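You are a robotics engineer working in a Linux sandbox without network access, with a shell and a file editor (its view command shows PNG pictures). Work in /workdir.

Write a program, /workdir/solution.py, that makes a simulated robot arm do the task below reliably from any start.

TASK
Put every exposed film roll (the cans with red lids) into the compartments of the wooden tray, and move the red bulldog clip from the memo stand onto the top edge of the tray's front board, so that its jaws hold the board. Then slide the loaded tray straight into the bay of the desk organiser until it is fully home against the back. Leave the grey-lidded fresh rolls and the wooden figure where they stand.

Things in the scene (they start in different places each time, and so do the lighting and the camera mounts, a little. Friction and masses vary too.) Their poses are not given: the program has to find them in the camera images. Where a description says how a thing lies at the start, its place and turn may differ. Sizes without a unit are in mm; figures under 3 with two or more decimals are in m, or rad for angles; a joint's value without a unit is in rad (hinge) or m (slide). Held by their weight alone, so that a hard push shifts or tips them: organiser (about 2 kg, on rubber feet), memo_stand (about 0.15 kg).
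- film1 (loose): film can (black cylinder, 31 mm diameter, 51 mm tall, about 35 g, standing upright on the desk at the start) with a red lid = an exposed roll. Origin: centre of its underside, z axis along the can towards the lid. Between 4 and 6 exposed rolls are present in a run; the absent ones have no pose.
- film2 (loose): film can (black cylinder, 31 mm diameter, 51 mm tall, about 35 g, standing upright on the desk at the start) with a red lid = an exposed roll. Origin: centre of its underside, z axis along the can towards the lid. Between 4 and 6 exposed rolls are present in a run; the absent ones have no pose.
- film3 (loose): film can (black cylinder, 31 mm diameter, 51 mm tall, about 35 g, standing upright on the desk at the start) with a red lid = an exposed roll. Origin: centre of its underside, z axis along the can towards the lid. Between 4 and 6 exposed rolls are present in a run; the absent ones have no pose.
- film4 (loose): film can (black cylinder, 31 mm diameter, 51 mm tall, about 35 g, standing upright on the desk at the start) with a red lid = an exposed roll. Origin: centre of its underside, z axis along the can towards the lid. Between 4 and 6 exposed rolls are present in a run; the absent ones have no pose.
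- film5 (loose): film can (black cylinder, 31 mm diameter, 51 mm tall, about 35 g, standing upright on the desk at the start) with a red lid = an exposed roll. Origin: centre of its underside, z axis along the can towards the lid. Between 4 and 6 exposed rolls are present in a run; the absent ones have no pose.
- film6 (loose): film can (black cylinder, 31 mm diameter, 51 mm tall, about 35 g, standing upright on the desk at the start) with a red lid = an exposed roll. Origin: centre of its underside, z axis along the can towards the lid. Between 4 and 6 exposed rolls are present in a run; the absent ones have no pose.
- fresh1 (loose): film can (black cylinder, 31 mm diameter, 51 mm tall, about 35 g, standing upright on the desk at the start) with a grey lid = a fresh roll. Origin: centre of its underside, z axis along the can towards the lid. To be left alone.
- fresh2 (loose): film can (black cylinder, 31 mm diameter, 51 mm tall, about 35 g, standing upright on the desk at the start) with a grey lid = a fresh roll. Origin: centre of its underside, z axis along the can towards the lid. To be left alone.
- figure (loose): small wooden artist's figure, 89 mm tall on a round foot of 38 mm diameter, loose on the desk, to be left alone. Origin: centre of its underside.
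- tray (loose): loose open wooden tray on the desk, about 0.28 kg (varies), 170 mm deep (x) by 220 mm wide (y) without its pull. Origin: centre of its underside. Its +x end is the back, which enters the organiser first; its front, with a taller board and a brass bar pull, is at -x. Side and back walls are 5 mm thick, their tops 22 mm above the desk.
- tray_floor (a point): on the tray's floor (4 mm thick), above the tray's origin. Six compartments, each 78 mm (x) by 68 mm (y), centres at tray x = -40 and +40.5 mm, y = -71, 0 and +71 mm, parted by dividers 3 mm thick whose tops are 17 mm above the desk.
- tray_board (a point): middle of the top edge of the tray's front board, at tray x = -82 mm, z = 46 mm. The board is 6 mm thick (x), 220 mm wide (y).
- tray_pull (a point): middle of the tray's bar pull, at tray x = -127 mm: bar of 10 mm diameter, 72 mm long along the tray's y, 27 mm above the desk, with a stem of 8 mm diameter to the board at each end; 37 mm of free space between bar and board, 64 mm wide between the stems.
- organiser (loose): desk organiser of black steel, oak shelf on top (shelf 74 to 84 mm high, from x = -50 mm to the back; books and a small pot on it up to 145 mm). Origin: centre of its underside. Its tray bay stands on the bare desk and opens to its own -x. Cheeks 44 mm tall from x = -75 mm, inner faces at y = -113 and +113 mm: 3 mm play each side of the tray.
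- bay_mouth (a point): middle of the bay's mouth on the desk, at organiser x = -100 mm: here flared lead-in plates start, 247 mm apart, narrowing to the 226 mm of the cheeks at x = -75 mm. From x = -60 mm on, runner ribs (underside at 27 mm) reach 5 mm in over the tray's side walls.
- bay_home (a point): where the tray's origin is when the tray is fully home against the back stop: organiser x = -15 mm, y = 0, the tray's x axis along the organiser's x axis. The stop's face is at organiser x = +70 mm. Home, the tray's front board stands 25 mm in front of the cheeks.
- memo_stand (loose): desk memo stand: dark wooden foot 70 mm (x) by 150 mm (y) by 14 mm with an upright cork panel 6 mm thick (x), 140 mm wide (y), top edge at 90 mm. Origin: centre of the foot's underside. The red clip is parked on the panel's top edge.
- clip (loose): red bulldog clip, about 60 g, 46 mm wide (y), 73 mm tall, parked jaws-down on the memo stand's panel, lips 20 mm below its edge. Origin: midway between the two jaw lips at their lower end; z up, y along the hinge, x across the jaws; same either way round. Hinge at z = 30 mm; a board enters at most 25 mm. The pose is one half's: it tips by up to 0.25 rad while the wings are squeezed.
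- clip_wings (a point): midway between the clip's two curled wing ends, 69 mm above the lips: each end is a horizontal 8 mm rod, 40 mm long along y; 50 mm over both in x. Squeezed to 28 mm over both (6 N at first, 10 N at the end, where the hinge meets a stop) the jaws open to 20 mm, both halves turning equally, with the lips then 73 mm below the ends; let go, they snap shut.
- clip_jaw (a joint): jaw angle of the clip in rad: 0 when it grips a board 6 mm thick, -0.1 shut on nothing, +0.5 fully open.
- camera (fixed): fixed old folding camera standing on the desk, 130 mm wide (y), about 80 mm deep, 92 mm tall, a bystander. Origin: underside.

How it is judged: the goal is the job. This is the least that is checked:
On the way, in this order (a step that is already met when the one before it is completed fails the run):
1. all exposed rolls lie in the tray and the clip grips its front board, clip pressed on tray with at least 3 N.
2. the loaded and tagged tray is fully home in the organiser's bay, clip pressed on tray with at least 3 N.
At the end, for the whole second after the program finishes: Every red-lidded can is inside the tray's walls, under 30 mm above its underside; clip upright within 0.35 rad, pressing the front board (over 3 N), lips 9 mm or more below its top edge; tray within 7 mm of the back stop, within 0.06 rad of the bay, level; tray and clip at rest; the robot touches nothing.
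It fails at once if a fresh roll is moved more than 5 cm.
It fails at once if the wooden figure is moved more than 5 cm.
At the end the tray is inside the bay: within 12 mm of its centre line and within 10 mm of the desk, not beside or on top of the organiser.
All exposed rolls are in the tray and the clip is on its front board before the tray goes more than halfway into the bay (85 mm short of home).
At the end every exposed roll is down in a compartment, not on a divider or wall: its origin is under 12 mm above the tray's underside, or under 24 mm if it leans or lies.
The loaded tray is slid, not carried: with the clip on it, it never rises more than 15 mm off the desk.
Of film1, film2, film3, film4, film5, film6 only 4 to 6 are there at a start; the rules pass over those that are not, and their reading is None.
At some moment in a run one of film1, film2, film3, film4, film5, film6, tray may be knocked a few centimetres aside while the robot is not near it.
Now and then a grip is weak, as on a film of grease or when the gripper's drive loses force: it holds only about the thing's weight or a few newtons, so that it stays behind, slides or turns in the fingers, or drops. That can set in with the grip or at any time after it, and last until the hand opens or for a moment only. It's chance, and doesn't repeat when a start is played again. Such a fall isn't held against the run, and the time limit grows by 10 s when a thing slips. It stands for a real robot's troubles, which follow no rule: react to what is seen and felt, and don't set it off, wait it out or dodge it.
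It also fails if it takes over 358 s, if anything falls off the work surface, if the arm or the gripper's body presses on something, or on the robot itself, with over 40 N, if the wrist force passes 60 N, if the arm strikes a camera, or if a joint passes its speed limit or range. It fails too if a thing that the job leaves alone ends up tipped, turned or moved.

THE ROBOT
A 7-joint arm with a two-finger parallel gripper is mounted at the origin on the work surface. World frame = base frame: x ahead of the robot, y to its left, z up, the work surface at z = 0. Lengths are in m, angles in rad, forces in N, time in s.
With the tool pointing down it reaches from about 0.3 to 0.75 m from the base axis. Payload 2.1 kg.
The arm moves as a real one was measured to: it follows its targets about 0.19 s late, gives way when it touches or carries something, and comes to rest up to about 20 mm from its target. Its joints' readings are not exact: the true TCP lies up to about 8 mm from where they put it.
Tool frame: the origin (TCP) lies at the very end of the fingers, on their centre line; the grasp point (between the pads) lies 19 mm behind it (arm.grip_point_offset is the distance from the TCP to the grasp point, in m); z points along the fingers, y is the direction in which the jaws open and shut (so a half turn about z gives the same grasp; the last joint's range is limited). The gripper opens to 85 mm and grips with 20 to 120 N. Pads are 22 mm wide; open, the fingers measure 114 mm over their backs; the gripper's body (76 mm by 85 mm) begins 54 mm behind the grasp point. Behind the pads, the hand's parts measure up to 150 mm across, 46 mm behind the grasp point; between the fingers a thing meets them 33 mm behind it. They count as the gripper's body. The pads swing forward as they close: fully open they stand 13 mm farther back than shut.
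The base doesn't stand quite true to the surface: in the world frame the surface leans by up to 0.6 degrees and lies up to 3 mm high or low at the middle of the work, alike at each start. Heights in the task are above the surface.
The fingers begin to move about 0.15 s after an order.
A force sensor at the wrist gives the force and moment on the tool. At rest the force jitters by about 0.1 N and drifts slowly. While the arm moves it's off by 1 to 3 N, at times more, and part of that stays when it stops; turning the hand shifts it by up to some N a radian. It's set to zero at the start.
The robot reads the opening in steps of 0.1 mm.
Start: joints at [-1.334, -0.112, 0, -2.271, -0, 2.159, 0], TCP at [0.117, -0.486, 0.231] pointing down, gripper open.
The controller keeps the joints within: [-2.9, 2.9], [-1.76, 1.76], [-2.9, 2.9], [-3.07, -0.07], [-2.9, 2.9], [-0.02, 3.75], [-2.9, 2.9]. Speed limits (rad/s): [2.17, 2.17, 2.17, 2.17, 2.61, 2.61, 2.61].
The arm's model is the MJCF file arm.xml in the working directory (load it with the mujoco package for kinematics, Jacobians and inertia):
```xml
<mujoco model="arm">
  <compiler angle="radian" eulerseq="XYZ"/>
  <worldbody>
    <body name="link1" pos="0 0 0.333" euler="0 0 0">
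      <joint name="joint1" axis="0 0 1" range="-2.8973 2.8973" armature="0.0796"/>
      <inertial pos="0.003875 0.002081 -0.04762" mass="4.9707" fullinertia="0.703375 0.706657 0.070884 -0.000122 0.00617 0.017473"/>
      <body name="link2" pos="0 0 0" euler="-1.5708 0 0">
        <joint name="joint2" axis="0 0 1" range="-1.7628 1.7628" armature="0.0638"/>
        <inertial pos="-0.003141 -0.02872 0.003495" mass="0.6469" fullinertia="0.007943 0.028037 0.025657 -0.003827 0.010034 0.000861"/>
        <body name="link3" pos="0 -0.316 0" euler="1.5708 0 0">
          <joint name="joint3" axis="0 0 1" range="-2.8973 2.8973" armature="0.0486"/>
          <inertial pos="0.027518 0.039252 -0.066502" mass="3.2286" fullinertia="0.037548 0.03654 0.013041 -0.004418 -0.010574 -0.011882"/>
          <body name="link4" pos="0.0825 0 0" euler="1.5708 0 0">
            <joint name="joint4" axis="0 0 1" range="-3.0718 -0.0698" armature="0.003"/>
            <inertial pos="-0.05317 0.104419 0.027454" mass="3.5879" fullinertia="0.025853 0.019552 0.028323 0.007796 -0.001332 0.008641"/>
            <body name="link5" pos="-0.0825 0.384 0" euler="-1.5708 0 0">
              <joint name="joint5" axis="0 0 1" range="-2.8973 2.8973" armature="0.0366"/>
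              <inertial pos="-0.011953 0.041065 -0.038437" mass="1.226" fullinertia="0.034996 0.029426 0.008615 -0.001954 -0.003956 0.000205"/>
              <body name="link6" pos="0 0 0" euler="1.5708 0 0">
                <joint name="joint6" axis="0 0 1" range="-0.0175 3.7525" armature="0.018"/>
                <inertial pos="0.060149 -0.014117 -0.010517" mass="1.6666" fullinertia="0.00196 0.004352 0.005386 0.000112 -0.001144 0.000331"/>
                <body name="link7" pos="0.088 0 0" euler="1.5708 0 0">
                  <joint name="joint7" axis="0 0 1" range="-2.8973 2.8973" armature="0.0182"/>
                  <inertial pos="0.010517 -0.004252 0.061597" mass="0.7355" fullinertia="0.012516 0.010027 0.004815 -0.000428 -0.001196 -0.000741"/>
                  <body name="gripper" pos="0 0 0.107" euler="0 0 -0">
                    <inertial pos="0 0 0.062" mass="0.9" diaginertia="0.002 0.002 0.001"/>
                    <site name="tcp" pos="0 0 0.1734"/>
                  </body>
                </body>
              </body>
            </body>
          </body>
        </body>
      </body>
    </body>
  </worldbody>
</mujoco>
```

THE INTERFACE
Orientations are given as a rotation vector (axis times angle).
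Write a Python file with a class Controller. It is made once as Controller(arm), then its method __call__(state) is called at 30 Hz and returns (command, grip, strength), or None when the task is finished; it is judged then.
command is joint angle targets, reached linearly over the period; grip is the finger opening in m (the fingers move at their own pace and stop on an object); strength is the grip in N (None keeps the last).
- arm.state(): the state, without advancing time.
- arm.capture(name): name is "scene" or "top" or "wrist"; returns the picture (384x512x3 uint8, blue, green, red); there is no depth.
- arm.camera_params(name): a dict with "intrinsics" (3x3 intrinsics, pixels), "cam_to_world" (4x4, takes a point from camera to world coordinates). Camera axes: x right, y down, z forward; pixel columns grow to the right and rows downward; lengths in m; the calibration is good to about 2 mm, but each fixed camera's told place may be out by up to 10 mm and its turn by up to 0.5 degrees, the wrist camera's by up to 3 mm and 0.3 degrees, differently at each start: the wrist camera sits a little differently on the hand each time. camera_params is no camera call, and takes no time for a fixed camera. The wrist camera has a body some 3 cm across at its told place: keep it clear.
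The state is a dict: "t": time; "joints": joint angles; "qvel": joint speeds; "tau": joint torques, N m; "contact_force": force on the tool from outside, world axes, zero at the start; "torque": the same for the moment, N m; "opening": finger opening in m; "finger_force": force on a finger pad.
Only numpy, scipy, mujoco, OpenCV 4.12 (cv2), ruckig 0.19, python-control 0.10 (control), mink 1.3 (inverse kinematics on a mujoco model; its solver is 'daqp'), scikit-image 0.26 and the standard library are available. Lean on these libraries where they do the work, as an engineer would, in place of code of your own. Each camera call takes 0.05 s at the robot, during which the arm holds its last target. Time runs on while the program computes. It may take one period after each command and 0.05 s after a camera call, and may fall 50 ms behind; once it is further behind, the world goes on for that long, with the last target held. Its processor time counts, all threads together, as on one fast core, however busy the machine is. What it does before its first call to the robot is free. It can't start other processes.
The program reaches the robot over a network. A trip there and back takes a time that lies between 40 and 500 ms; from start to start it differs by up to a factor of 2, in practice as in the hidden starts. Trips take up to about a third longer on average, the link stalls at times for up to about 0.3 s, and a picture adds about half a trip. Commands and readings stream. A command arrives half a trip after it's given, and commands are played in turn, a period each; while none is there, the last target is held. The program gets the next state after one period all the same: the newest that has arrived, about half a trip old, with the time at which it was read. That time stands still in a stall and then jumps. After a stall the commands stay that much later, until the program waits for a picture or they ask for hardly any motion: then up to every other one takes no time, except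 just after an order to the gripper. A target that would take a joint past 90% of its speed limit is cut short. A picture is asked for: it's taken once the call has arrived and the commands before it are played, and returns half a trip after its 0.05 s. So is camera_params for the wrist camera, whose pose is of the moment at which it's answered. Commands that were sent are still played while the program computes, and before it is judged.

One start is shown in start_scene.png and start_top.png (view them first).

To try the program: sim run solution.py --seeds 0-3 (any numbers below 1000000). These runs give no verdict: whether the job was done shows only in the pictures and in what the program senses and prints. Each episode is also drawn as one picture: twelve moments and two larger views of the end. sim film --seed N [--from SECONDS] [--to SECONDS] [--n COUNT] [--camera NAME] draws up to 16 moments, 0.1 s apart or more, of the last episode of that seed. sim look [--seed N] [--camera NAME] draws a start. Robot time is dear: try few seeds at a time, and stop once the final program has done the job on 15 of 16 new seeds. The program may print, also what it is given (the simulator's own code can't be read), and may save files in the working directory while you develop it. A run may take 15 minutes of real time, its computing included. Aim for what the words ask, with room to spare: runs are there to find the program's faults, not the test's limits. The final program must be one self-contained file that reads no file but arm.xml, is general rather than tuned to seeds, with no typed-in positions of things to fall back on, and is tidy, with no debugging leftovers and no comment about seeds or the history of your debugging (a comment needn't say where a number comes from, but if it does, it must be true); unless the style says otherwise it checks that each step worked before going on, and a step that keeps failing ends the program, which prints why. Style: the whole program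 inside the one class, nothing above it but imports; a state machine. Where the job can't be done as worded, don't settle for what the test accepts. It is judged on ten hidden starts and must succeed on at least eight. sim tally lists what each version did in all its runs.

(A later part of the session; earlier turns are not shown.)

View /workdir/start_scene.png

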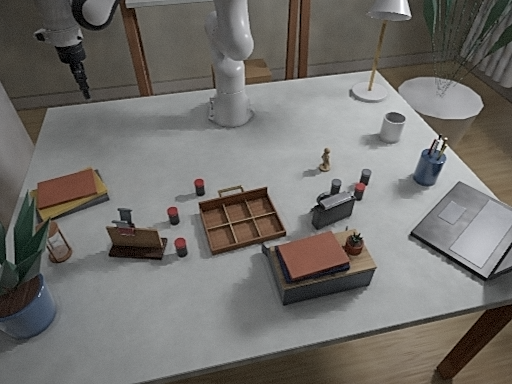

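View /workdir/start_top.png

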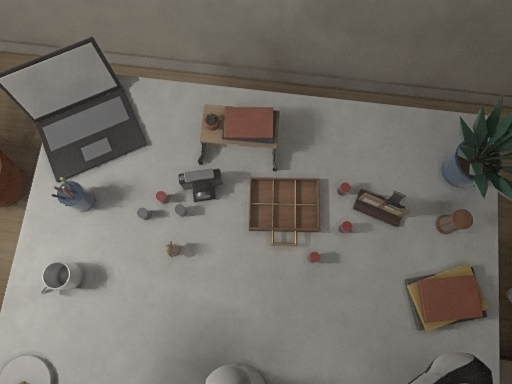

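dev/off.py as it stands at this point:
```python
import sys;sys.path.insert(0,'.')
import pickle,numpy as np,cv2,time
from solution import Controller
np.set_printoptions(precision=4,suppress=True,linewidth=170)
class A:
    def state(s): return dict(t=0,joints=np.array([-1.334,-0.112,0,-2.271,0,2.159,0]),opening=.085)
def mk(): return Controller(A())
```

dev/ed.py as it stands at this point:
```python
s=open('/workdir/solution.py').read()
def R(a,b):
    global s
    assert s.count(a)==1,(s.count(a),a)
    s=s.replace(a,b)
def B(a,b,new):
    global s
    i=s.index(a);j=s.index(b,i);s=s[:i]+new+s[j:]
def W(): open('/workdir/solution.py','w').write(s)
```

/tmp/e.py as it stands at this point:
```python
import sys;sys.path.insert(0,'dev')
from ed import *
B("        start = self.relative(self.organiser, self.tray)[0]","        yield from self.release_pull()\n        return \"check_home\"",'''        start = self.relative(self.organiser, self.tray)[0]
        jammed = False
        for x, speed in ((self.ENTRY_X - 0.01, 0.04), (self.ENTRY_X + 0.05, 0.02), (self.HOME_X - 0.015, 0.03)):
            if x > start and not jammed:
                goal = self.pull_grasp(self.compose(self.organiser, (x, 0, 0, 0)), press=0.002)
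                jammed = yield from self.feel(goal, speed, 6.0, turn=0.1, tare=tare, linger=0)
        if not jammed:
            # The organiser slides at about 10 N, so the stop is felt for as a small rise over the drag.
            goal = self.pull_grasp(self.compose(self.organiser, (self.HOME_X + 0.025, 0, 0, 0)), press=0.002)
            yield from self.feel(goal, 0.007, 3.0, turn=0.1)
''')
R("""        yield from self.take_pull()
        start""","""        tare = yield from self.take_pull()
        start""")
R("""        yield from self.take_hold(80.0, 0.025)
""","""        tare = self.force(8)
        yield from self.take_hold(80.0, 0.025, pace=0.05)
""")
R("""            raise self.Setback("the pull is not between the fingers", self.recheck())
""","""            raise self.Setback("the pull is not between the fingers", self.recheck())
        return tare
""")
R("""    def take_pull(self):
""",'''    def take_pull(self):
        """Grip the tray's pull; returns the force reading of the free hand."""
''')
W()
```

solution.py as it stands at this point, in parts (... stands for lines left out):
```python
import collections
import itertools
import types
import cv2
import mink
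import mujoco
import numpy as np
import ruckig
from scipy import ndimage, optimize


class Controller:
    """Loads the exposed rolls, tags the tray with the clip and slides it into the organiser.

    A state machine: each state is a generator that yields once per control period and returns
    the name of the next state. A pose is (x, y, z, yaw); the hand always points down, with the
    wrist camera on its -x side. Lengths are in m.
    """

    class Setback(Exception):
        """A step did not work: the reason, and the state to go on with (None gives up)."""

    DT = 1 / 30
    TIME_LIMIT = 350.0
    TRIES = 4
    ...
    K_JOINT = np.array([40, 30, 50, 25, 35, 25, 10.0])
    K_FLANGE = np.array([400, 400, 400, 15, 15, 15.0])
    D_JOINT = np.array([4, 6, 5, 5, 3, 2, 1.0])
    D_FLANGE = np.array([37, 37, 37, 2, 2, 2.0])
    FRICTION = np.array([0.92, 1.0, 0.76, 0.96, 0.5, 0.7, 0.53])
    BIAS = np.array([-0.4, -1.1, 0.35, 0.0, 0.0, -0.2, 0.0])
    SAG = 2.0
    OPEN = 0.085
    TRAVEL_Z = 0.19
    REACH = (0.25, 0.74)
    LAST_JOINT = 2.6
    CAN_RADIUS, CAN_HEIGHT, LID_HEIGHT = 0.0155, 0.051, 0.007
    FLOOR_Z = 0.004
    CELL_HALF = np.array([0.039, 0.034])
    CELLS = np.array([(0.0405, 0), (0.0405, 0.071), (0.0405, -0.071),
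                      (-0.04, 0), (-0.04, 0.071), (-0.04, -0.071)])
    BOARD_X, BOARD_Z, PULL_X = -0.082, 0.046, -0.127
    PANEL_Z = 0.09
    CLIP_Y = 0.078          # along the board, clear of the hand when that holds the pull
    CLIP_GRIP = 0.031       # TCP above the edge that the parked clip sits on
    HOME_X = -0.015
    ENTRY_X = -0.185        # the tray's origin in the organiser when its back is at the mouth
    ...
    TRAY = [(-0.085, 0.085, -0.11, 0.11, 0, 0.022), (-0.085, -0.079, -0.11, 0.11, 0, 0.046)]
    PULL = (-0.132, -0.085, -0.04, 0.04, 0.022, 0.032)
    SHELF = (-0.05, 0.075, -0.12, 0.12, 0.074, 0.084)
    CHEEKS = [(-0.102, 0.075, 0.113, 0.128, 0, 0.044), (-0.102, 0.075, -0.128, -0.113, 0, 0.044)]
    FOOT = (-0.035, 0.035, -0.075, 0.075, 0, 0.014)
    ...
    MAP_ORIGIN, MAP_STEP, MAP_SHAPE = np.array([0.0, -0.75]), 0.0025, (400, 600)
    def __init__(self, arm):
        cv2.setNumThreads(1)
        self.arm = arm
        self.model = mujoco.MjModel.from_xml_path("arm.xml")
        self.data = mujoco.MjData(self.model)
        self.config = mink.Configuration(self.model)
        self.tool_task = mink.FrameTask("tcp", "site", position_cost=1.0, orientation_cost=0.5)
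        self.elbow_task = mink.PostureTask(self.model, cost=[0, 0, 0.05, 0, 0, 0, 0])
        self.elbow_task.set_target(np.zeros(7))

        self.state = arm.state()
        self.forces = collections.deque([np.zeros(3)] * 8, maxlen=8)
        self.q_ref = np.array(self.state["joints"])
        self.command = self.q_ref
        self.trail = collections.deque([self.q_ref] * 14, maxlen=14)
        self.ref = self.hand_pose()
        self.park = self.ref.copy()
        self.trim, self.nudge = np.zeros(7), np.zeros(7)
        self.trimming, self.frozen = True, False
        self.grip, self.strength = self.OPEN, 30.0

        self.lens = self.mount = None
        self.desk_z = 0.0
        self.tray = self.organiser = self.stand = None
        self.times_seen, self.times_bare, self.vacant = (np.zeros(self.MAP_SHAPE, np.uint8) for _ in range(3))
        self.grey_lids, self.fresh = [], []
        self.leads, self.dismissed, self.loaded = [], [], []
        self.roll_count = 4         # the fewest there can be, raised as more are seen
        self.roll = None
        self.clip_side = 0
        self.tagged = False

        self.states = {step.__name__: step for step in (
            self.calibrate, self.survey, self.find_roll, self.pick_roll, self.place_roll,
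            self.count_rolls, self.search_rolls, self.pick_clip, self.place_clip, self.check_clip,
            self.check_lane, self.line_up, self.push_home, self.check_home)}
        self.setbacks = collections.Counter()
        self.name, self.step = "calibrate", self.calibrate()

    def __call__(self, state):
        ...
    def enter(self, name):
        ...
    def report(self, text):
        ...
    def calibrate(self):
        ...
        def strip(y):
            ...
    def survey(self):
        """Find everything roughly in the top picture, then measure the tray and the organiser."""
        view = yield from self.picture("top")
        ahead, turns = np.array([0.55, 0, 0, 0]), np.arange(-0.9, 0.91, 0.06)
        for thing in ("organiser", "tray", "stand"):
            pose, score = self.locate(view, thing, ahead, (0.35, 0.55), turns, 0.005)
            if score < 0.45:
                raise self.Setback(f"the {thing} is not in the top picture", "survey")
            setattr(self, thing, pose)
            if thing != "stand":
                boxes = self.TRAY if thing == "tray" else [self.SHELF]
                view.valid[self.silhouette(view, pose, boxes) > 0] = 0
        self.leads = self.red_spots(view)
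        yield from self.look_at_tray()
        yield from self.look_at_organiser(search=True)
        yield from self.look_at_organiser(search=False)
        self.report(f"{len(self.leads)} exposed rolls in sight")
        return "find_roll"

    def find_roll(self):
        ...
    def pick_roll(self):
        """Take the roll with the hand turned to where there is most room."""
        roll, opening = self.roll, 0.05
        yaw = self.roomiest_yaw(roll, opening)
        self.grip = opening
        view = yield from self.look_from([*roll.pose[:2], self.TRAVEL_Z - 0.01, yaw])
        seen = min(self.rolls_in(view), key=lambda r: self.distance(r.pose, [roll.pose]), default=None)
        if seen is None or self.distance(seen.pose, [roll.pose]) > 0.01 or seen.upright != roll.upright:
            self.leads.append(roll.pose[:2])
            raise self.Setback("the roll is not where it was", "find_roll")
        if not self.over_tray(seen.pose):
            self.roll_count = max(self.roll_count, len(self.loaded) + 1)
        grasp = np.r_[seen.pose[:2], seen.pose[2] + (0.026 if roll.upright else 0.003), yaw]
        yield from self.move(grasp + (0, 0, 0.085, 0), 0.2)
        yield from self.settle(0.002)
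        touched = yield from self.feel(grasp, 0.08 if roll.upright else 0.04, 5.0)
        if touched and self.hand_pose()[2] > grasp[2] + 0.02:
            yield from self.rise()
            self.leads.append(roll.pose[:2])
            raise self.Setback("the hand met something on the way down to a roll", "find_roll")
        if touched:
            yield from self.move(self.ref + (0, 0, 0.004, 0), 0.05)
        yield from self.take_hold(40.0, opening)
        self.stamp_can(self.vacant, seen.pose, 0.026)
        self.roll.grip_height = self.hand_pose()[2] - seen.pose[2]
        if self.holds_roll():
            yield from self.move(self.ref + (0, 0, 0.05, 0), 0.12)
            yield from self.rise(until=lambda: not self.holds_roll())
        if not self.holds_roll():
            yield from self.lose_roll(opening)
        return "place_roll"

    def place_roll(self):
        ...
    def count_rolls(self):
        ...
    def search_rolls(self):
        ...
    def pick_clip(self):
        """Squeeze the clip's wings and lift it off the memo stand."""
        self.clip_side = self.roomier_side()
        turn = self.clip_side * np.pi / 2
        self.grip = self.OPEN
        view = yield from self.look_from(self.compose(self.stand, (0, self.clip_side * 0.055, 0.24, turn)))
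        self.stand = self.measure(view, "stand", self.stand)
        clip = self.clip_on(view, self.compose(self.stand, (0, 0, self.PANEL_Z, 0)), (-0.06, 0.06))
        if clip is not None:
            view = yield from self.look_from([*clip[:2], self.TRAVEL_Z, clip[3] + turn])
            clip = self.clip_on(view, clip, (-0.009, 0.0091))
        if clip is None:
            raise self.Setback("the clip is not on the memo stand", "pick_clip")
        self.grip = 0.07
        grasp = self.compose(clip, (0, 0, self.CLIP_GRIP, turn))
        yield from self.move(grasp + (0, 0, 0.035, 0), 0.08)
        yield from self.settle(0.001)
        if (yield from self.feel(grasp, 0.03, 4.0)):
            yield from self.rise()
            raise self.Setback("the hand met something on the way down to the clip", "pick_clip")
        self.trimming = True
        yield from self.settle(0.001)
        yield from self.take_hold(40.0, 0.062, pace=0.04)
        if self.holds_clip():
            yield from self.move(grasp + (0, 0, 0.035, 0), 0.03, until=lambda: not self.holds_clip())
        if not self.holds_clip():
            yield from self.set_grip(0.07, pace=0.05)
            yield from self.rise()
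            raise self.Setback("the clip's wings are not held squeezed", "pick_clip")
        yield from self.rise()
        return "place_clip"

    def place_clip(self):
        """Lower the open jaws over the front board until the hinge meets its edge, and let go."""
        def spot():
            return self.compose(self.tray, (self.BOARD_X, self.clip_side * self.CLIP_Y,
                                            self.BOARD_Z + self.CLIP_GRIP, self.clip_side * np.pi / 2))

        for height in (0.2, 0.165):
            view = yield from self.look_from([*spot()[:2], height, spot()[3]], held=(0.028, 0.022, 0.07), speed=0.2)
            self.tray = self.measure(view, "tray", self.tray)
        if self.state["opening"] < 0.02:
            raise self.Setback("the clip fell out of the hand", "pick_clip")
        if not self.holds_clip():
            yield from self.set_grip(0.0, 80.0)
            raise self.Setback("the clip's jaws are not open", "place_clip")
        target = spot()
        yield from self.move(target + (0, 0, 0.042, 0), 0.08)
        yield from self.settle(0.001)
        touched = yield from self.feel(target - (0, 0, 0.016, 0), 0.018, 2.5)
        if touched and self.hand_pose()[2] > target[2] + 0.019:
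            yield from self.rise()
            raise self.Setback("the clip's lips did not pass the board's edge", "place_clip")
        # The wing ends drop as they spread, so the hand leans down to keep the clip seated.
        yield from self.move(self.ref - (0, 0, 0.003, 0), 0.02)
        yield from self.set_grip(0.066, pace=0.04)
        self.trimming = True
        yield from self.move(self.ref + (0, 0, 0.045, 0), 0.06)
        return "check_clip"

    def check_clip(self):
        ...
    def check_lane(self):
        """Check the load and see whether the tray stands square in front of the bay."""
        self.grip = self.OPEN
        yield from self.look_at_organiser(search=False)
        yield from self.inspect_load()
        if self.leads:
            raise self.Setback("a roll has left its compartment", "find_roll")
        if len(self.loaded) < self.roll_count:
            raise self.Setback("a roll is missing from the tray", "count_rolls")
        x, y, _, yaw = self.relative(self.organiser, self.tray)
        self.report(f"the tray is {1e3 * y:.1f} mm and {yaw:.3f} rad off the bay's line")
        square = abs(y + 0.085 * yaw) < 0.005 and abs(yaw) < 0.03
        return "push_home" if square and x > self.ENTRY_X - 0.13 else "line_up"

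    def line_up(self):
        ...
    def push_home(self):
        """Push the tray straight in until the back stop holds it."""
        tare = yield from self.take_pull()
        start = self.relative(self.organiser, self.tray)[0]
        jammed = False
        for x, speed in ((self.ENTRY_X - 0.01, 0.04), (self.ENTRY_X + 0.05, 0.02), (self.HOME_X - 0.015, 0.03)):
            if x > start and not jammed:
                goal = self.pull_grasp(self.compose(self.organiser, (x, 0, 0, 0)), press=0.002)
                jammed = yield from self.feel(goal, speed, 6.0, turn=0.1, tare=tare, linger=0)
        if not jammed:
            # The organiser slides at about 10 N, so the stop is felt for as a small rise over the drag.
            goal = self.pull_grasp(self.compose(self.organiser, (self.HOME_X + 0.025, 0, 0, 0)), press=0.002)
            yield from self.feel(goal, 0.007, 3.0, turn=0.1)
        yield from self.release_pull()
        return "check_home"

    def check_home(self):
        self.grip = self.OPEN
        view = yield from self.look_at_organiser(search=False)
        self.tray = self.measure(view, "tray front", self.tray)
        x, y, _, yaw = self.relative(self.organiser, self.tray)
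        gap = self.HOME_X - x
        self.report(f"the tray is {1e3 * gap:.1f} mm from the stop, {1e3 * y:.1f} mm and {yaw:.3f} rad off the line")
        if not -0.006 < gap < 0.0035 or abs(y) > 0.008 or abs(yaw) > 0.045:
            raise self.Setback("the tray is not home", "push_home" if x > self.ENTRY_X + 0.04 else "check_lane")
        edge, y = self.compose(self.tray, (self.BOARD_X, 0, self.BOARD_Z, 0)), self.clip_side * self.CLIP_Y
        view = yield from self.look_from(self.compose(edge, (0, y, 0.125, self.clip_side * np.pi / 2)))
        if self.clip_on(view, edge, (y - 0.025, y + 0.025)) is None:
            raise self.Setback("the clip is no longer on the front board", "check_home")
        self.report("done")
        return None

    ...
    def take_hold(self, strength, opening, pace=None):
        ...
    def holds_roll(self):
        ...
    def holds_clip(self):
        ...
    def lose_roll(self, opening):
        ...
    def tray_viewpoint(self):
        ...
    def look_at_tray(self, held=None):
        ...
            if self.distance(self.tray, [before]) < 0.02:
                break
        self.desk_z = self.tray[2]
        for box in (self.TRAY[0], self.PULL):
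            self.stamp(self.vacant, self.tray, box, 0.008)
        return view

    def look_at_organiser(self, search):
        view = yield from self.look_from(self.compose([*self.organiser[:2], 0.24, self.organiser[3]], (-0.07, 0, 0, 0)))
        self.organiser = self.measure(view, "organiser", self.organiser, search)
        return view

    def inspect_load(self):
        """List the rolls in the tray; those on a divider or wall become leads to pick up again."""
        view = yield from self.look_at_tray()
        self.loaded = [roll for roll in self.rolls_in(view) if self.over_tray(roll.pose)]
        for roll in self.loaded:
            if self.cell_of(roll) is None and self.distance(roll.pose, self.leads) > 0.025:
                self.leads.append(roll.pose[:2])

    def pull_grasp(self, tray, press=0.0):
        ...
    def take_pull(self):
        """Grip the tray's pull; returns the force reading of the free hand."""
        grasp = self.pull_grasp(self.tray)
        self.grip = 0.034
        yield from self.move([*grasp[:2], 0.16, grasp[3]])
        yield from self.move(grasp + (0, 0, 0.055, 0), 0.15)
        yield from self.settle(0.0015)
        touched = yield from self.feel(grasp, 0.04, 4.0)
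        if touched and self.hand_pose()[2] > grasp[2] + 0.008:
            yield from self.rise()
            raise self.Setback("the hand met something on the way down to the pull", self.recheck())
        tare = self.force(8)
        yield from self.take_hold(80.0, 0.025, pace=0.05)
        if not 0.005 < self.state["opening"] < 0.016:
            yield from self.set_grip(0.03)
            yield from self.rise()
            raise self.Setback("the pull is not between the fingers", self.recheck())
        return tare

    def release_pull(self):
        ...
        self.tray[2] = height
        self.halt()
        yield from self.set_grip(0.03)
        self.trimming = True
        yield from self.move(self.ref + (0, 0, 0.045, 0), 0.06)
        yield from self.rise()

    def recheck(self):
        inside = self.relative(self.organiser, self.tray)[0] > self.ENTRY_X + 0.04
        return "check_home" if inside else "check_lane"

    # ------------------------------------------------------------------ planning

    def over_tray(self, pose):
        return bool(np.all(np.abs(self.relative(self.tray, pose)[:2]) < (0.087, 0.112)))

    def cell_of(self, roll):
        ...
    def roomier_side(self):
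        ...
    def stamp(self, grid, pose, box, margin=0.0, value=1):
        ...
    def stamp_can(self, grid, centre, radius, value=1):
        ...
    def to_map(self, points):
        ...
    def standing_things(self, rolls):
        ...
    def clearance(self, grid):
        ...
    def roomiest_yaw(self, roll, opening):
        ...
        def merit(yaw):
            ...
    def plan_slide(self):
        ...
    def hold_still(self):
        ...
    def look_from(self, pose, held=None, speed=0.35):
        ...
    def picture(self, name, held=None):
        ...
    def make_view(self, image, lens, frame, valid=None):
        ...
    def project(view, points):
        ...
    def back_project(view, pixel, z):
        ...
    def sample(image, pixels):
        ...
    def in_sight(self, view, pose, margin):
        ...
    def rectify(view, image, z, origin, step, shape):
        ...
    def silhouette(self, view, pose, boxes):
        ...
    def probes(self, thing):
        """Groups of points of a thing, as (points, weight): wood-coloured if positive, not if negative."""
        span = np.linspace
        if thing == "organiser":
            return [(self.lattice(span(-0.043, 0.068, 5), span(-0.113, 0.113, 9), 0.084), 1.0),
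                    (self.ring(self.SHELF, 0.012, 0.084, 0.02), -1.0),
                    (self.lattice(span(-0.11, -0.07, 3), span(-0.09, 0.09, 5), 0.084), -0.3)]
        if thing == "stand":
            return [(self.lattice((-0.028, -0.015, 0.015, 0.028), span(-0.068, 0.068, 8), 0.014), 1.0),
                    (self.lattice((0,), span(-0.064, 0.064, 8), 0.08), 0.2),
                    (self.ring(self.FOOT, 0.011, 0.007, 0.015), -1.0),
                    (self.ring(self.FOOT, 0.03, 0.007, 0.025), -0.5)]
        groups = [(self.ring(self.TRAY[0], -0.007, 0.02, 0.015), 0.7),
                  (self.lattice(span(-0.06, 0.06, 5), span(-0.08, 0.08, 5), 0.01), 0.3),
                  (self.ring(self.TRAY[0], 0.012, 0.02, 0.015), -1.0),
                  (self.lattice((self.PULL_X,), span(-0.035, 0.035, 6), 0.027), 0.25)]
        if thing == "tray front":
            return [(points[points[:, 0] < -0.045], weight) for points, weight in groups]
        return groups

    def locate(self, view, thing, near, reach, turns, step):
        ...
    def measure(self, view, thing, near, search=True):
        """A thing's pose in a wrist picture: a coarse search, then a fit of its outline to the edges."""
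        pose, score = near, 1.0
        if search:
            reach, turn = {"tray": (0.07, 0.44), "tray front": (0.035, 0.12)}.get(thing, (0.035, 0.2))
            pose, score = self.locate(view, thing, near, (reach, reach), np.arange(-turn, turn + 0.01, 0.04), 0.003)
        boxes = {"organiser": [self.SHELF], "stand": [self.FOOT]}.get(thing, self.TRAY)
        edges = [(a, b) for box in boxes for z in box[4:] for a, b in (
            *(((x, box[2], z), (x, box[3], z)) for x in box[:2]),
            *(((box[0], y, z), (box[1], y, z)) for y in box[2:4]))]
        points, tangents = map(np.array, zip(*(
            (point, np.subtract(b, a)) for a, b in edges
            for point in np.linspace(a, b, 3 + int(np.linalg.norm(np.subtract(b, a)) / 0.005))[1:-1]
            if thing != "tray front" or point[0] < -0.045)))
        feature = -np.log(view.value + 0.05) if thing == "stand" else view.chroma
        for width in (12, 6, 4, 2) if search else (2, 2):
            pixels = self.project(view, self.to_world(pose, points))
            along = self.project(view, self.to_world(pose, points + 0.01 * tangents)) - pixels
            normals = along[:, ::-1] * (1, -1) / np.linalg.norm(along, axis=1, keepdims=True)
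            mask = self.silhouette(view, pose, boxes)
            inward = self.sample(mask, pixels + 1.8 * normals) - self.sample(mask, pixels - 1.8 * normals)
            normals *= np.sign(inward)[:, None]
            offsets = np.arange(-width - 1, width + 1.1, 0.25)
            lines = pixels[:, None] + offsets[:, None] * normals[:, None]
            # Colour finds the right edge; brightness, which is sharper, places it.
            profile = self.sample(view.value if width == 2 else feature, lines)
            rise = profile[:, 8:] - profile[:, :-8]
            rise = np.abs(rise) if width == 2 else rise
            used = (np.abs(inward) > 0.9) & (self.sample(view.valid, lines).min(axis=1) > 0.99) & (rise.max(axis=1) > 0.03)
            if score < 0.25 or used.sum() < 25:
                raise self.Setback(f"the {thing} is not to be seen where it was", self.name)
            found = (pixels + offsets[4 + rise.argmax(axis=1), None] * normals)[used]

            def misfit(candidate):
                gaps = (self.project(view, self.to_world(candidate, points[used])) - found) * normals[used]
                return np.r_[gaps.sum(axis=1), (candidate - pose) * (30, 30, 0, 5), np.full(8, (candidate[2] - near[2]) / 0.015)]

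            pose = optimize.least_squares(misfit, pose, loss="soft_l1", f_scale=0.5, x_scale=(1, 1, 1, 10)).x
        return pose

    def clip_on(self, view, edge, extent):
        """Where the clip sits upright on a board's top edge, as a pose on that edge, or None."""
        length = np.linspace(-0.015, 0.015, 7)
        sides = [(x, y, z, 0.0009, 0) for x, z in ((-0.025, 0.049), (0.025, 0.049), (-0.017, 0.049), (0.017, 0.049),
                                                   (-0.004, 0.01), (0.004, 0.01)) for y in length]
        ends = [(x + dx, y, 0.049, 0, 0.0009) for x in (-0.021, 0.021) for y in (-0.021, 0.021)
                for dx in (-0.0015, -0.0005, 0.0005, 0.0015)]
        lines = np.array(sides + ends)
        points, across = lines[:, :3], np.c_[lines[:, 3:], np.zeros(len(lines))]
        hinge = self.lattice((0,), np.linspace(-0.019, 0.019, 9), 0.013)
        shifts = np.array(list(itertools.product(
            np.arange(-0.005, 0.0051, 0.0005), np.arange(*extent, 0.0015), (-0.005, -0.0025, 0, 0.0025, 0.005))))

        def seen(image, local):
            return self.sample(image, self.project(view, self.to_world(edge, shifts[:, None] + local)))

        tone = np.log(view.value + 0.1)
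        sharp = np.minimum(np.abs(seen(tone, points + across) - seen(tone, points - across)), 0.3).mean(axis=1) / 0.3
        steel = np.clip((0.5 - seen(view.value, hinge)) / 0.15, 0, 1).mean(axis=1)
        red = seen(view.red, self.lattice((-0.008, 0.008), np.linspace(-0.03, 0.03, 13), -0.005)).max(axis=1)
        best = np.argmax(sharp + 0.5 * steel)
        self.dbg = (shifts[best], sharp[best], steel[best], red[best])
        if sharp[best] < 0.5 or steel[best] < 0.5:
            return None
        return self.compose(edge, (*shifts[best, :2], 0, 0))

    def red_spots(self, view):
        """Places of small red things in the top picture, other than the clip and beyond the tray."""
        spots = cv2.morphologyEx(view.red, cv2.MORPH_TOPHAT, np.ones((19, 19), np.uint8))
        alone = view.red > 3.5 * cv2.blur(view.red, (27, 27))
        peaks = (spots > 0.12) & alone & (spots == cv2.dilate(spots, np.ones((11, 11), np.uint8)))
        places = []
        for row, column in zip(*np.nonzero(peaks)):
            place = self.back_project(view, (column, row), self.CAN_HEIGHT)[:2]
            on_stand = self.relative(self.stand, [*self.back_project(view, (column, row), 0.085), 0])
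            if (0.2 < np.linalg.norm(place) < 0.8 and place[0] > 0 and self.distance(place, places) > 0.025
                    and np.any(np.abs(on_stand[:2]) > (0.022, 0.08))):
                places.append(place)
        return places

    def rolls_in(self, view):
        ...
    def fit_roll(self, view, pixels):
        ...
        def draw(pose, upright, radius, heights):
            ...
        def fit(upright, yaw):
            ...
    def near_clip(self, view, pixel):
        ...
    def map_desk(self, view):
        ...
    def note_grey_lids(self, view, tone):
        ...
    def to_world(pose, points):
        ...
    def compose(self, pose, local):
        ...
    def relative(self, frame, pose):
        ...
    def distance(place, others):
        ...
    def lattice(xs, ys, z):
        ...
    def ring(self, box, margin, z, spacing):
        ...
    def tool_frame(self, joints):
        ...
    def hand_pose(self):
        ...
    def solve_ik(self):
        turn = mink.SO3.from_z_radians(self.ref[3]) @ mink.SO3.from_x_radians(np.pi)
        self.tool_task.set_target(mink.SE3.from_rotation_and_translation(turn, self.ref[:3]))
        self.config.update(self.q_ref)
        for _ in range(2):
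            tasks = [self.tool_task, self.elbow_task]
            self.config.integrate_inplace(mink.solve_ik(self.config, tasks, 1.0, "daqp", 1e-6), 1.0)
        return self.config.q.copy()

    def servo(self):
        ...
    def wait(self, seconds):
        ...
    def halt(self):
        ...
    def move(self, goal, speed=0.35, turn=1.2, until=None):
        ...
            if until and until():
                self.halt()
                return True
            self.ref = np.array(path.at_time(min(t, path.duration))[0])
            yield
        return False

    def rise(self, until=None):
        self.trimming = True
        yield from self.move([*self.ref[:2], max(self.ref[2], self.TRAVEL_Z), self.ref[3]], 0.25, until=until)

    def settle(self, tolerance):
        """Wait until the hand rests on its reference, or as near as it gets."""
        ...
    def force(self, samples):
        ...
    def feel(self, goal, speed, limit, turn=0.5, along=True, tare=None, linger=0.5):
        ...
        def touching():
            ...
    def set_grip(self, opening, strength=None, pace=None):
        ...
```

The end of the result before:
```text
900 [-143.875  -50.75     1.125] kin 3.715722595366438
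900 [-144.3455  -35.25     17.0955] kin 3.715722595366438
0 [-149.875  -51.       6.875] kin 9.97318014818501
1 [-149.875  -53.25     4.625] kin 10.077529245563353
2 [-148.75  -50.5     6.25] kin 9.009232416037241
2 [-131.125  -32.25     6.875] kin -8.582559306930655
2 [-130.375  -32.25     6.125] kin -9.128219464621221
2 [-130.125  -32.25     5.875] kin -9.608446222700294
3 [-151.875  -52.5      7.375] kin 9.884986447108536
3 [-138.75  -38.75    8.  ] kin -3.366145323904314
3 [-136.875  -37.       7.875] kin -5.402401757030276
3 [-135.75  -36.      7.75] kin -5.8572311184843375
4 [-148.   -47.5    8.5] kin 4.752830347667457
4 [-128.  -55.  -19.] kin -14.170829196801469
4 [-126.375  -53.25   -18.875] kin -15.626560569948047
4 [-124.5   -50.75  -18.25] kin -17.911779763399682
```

```bash
cd /workdir; cat > dev/t9.py <<'E'
from off import *
c=mk();V=lambda p:c.make_view(p['im'],p['lens'],p['frame'],p['valid'])
out=[]
for s,i in [(4,34),(4,35),(4,37),(4,38),(3,29),(3,31),(3,32),(2,28),(2,31),(2,32)]:
    p=pickle.load(open(f'dev/d/s{s}.pkl','rb'))['pics'][i];v=V(p);im=cv2.resize(cv2.convertScaleAbs(p['im'],alpha=1.4),None,fx=4,fy=4,interpolation=cv2.INTER_CUBIC)
    def pt(F,P,col):
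        for u in c.project(v,c.to_world(F,P)): cv2.circle(im,np.int32((u+.5)*4).tolist(),2,col,-1)
    if p['name']=='pick_clip': e=c.compose(c.measure(v,'stand',p['stand'],i in(34,28)),(0,0,.09,0));ex=(-.06,.06)
    else: e=c.compose(c.measure(v,'tray',p['tray']),(-.082,0,.046,0));ex=np.array([-.025,.025])+p['side']*.078
    pt(e,c.lattice((-.003,.003),np.arange(-.1,.1,.01),0),(0,255,0))
    if p['name']!='place_clip':
        c.clip_on(v,e,ex);print(c.dbg);k=c.compose(e,(*c.dbg[0],0))
        pt(k,c.lattice((-.025,-.017,.017,.025),np.linspace(-.021,.021,7),.049),(0,255,255));pt(k,c.lattice((-.004,.004),np.linspace(-.02,.02,7),.01),(255,255,0))
    u=int(c.project(v,e[:3])[0]*4);out.append(im[380:1180,u-200:u+200])
cv2.imwrite('/tmp/m.png',np.vstack([np.hstack(out[:5]),np.hstack(out[5:])]))
E
python dev/t9.py
```

View /tmp/m.png

```text
(array([-0.0005, -0.0195,  0.0025]), np.float32(0.51933175), np.float32(0.9927809), np.float32(0.1550569))
(array([ 0.0015, -0.018 ,  0.005 ]), np.float32(0.72138906), np.float32(1.0), np.float32(0.09325906))
(array([0.0025, 0.071 , 0.005 ]), np.float32(0.5396989), np.float32(1.0), np.float32(0.06181492))
(array([-0.0015,  0.012 ,  0.005 ]), np.float32(0.69455016), np.float32(1.0), np.float32(0.16110297))
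(array([-0.004 , -0.0775,  0.    ]), np.float32(0.6788562), np.float32(1.0), np.float32(0.15309517))
(array([-0.001 , -0.006 ,  0.0025]), np.float32(0.7012879), np.float32(0.988458), np.float32(0.15394063))
(array([-0.0015, -0.0745, -0.0025]), np.float32(0.61912423), np.float32(1.0), np.float32(0.2183066))
```

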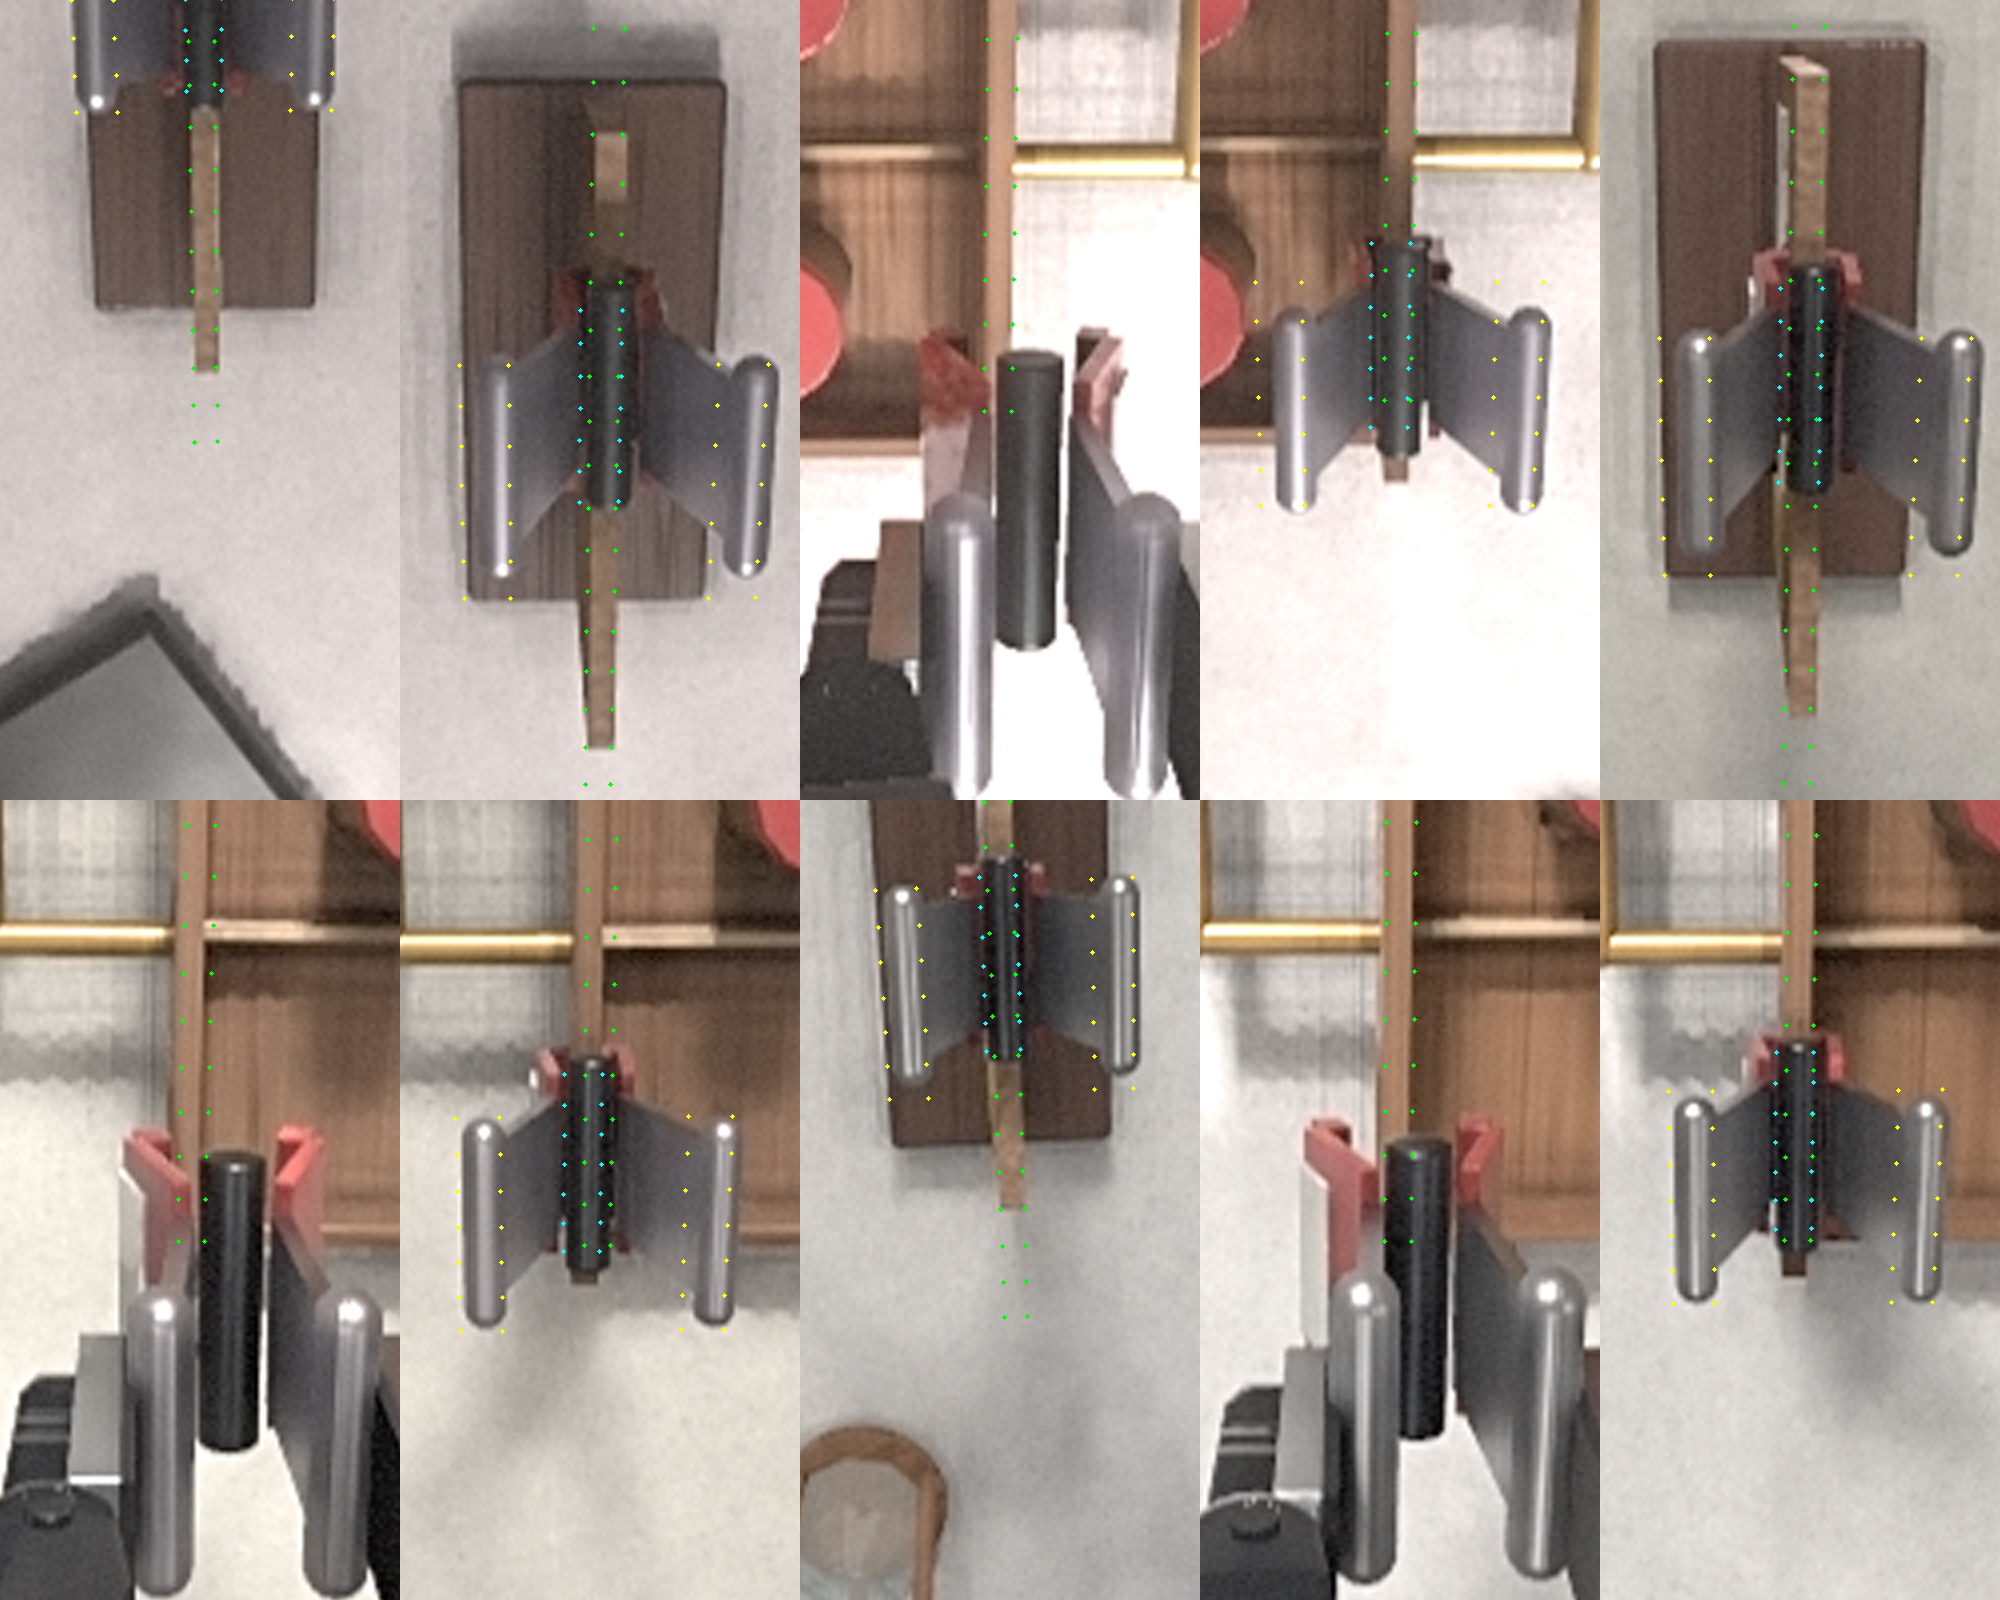

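```bash
cd /workdir; cat > dev/t10.py <<'E'
from off import *
c=mk();V=lambda p:c.make_view(p['im'],p['lens'],p['frame'],p['valid'])
for s in map(int,sys.argv[1:]):
    P=pickle.load(open(f'dev/d/s{s}.pkl','rb'))['pics'];A=[];Bc=[]
    for i,p in enumerate(P):
        if p['name'] in('place_roll','place_clip','check_clip'):
            v=V(p);T=c.measure(v,'tray',p['tray']);(A if p['name']=='place_roll' else Bc).append(T)
            if p['name']=='check_clip':
                e=c.compose(T,(-.082,0,.046,0))
                for sd in(p['side'],0): r=c.clip_on(v,e,np.array([-.025,.025])+sd*.078);print('  board',sd,r is not None,c.dbg)
        if p['name']=='pick_clip':
            v=V(p);e=c.compose(c.measure(v,'stand',p['stand'],P[i-1]['name']!='pick_clip'),(0,0,.09,0));print('  stand',c.clip_on(v,e,(-.06,.06)) is not None,c.dbg)
    A=np.array(A)[-6:];m=np.median(A,0);print(s,m,'sd',A.std(0)*1e3,'clip views',[(1e3*c.relative(m,c.compose(b,(-.082,0,0,0)))+[82,0,0,0]).round(1).tolist() for b in Bc])
E
python dev/t10.py 0 1 2 3 4 | grep sd
cat > /tmp/e.py <<'E'
import sys;sys.path.insert(0,'dev')
from ed import *
R('''feature = -np.log(view.value + 0.05) if thing == "stand" else view.chroma''','''feature = {"stand": -np.log(view.value + 0.05), "tray": np.clip(view.warm / 0.15, 0, 1),
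                   "organiser": view.chroma}[thing]''')
B('''        length = np.linspace(-0.015''','''    def red_spots''','''        shifts = np.arange(*extent, 0.0005)[:, None, None] * np.array([0, 1, 0])

        def seen(image, xs, ys, z):
            pixels = self.project(view, self.to_world(edge, shifts + self.lattice(xs, ys, z)))
            return self.sample(image, pixels).mean(axis=1)

        neutral = np.clip((0.16 - view.warm) / 0.08, 0, 1)
        black, grey = (neutral * np.clip((level - view.value) / 0.15, 0, 1) for level in (0.65, 0.95))
        hinge = seen(black, (-0.002, 0.002), np.linspace(-0.021, 0.021, 22), 0.011)
        beyond = seen(black, (-0.002, 0.002), np.outer((-1, 1), np.linspace(0.023, 0.031, 5)).ravel(), 0.011)
        wings = np.minimum(*(seen(grey, side * np.array([0.009, 0.013]), np.linspace(-0.012, 0.012, 5), 0.033)
                             for side in (-1, 1)))
        best = np.argmax(hinge - 0.5 * beyond + 0.2 * wings)
        self.dbg = np.round([shifts[best, 0, 1], hinge[best], beyond[best], wings[best]], 4)
        if hinge[best] - beyond[best] < 0.3 or hinge[best] < 0.6 or wings[best] < 0.6:
            return None
        return self.compose(edge, (*shifts[best, 0], 0))

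    def gap_to_stop(self, view):
        """How far the tray is from home, from the distance between its pull and the shelf's edge."""
        def profile(image, middle, ys, z):
            xs = middle + np.arange(-0.015, 0.015, 0.00025)
            pixels = self.project(view, self.to_world(self.organiser, self.lattice(xs, ys, z)))
            return xs, np.median(self.sample(image, pixels).reshape(len(xs), -1), axis=1)

        x = self.relative(self.organiser, self.tray)[0]
        xs, brass = profile(view.chroma, x + self.PULL_X, np.linspace(-0.022, 0.022, 12), 0.027)
        bar = xs[brass >= (brass.max() + brass.min()) / 2].mean()
        xs, light = profile(view.value, self.SHELF[0], np.linspace(-0.1, 0.1, 60), 0.079)
        shelf = xs[8 + np.argmax(light[16:] - light[:-16])]
        if np.ptp(brass) < 0.1:
            raise self.Setback("the pull is not to be seen where it was", self.name)
        return (shelf - self.SHELF[0]) - (bar - self.PULL_X - self.HOME_X)

''')
R('''        if thing == "tray front":
            return [(points[points[:, 0] < -0.045], weight) for points, weight in groups]
        return groups
''','')
R("        groups = [(self.ring(self.TRAY[0], -0.007, 0.02, 0.015), 0.7),\n                  (","        return [(self.ring(self.TRAY[0], -0.007, 0.02, 0.015), 0.7),\n                (")
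R("                  (self.ring(self.TRAY[0], 0.012","                (self.ring(self.TRAY[0], 0.012")
R("                  (self.lattice((self.PULL_X,)","                (self.lattice((self.PULL_X,)")
R('''{"tray": (0.07, 0.44), "tray front": (0.035, 0.12)}.get(thing, (0.035, 0.2))''','''(0.07, 0.44) if thing == "tray" else (0.035, 0.2)''')
R('''[1:-1]
            if thing != "tray front" or point[0] < -0.045)))''','''[1:-1])))''')
B("        view = yield from self.look_at_organiser(search=False)\n        self.tray","        edge, y = self.compose",'''        view = yield from self.look_from(self.organiser_viewpoint())
        gap = self.gap_to_stop(view)
        self.report(f"the tray is {1e3 * gap:.1f} mm from the back stop")
        self.tray[:2] = self.compose(self.organiser, (self.HOME_X - gap, self.relative(self.organiser, self.tray)[1], 0, 0))[:2]
        if gap > 0.0035:
            raise self.Setback("the tray is not home", self.recheck("push_home"))
''')
R('''    def recheck(self):
        inside = self.relative(self.organiser, self.tray)[0] > self.ENTRY_X + 0.04
        return "check_home" if inside else "check_lane"
''','''    def recheck(self, if_inside="check_home"):
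        inside = self.relative(self.organiser, self.tray)[0] > self.ENTRY_X + 0.04
        return if_inside if inside else "check_lane"
''')
B("    def look_at_organiser","    def inspect_load",'''    def organiser_viewpoint(self):
        return self.compose([*self.organiser[:2], 0.24, self.organiser[3]], (-0.07, 0, 0, 0))

    def look_at_organiser(self):
        for _ in range(2):
            view = yield from self.look_from(self.organiser_viewpoint())
            self.organiser = self.measure(view, "organiser", self.organiser)

''')
R("        yield from self.look_at_organiser(search=True)\n        yield from self.look_at_organiser(search=False)\n","        yield from self.look_at_organiser()\n")
R("        yield from self.look_at_organiser(search=False)\n","")
B('''        """Push the tray straight in''',"    def check_home",'''        """Push the tray straight in until the back stop holds it."""
        def slide(x, speed, limit, press=0.002, tare=None):
            goal = self.pull_grasp(self.compose(self.organiser, (x, 0, 0, 0)), press)
            return self.feel(goal, speed, limit, turn=0.1, tare=tare, linger=0)

        free = yield from self.take_pull()
        start, near_home = self.relative(self.organiser, self.tray)[0], self.HOME_X - 0.028
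        for x, speed in ((self.ENTRY_X - 0.01, 0.04), (self.ENTRY_X + 0.05, 0.02), (near_home, 0.035)):
            if (x > start or x == near_home) and (yield from slide(x, speed, 6.0, tare=free)):
                yield from self.release_pull()
                raise self.Setback("the tray jammed on its way in", self.recheck("push_home"))
        # Low feet in the bay's back corners stop a level tray 6 mm short, so its back is tipped
        # up over them, as far as the runner ribs allow, by leaning the hand on the pull.
        effort = 1 + 0.2 * self.setbacks["the tray is not home"]
        yield from slide(near_home, 0.02, 20.0, press=0.008 * effort)
        yield from self.lean_to(0.16 * effort)
        if not (yield from slide(self.HOME_X - 0.008, 0.012, 10.0, 0.008 * effort, free)):
            # The organiser slides at about 10 N, so the stop is felt for as a small rise over the drag.
            yield from slide(self.HOME_X + 0.03, 0.007, 3.0, 0.008 * effort)
        self.halt()
        yield from self.lean_to(0.0)
        yield from self.release_pull()
        return "check_home"

''')
R("self.take_hold(80.0, 0.025","self.take_hold(110.0, 0.025")
R("if not 0.005 < self.state","if not 0.004 < self.state")
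R("mink.SO3.from_x_radians(np.pi)","mink.SO3.from_x_radians(np.pi - self.clip_side * self.lean)")
R("        self.park = self.ref.copy()\n","        self.park = self.ref.copy()\n        self.lean = 0.0\n")
R("    def rise(self",'''    def lean_to(self, angle):
        """Lean the hand about the pull, its fingertips towards the bay."""
        for self.lean in self.lean + (angle - self.lean) * (1 - np.cos(np.linspace(0, np.pi, 30))) / 2:
            yield

    def rise(self''')
R("the hand always points down, with the\n    wrist camera on its -x side.","the hand points down, with the\n    wrist camera on its -x side.")
R("            clip = self.clip_on(view, clip, (-0.009, 0.0091))","""            self.stand = self.measure(view, "stand", self.stand, search=False)
            clip = self.clip_on(view, self.compose(self.stand, (0, 0, self.PANEL_Z, 0)), (-0.06, 0.06))""")
W()
E
python /tmp/e.py;python dev/t10.py 0 1 2 3 4
```

```text
0 [ 0.572  -0.0073  0.0043 -0.1253] sd [0.0994 0.2003 0.2179 0.5759] clip views [[-1.5, -1.6, 0.2, 2.1], [-1.2, -0.9, 0.4, 4.6], [-1.7, -1.2, -0.4, 5.1]]
1 [0.5597 0.0438 0.005  0.2566] sd [0.22   0.0343 0.1772 1.6075] clip views [[0.5, -1.4, -2.7, 5.5], [-0.0, -3.4, -2.9, 9.5], [1.3, -3.3, -4.3, 14.4]]
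2 [ 0.5443  0.0392  0.0042 -0.4504] sd [0.0886 0.0816 0.2348 1.4585] clip views [[0.6, -4.7, 0.6, -1.2], [-0.1, -3.9, 0.9, 6.3], [0.3, -4.3, 0.2, 12.4]]
3 [0.526  0.0485 0.0048 0.0136] sd [0.2243 0.1413 0.2368 0.9514] clip views [[2.5, -2.7, -3.9, 11.5], [2.1, -0.5, -2.0, 4.6], [3.1, -1.9, -4.4, 12.8]]
4 [ 0.5536 -0.0493  0.0023 -0.3437] sd [0.128  0.2737 0.4518 1.2253] clip views [[0.2, 0.1, 0.9, 3.7], [0.4, 0.7, 1.4, 4.1], [-0.1, 0.6, 0.2, 3.8]]
  stand True [-0.0095  0.9925  0.2767  0.9987]
  stand True [-0.009   0.9944  0.3647  0.9574]
  board -1 True [-0.075   1.      0.3724  0.9975]
  board 0 False [-0.0145  0.      0.0001  0.1268]
0 [ 0.5721 -0.0074  0.0043 -0.1255] sd [0.1171 0.2085 0.1891 0.4881] clip views [[-1.5, -1.6, 0.2, 2.3], [-1.2, -0.9, 0.4, 4.1], [-1.7, -1.3, -0.3, 5.5]]
  stand True [-0.0165  0.8788  0.1707  1.    ]
  stand True [-0.017   0.8897  0.1644  0.9984]
  board -1 True [-0.0825  0.9386  0.1764  0.7931]
  board 0 False [-0.016   0.0002  0.      0.0255]
1 [0.5594 0.0437 0.0049 0.257 ] sd [0.2418 0.0407 0.1858 1.6467] clip views [[0.5, -1.5, -2.3, 7.6], [0.1, -3.4, -2.6, 9.5], [0.6, -2.3, -2.7, 8.3]]
  stand True [-0.005   1.      0.2709  0.9931]
  stand True [-0.005   0.9978  0.2267  0.9446]
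  board -1 True [-0.075   0.9972  0.2983  0.9917]
  board 0 False [-0.016   0.      0.      0.0858]
2 [ 0.5442  0.0391  0.0045 -0.4504] sd [0.1023 0.0652 0.2321 1.2953] clip views [[0.6, -4.7, 0.1, -0.3], [-0.1, -3.9, 0.5, 7.1], [0.0, -3.6, 0.5, 7.6]]
  stand True [0.0145 0.9879 0.2199 1.    ]
  stand True [0.012  0.9842 0.2247 0.9439]
  board -1 True [-0.0815  0.9999  0.3311  1.    ]
  board 0 False [0.0155 0.0004 0.0002 0.1457]
3 [0.526  0.0482 0.0053 0.0139] sd [0.212  0.1155 0.2832 0.8126] clip views [[2.5, -2.1, -4.3, 8.7], [2.1, -0.3, -2.6, 4.8], [2.1, -0.0, -3.3, 2.0]]
  stand True [-0.0175  1.      0.412   0.9979]
  stand True [-0.02    1.      0.3906  1.    ]
  board 1 True [0.0745 1.     0.3688 0.9819]
  board 0 False [0.0085 0.0827 0.0336 0.    ]
4 [ 0.5536 -0.0493  0.0023 -0.3434] sd [0.131  0.2233 0.3889 1.2676] clip views [[0.2, 0.2, 0.7, 2.9], [0.4, 0.7, 1.4, 4.0], [-0.1, 0.5, 0.3, 3.7]]
```

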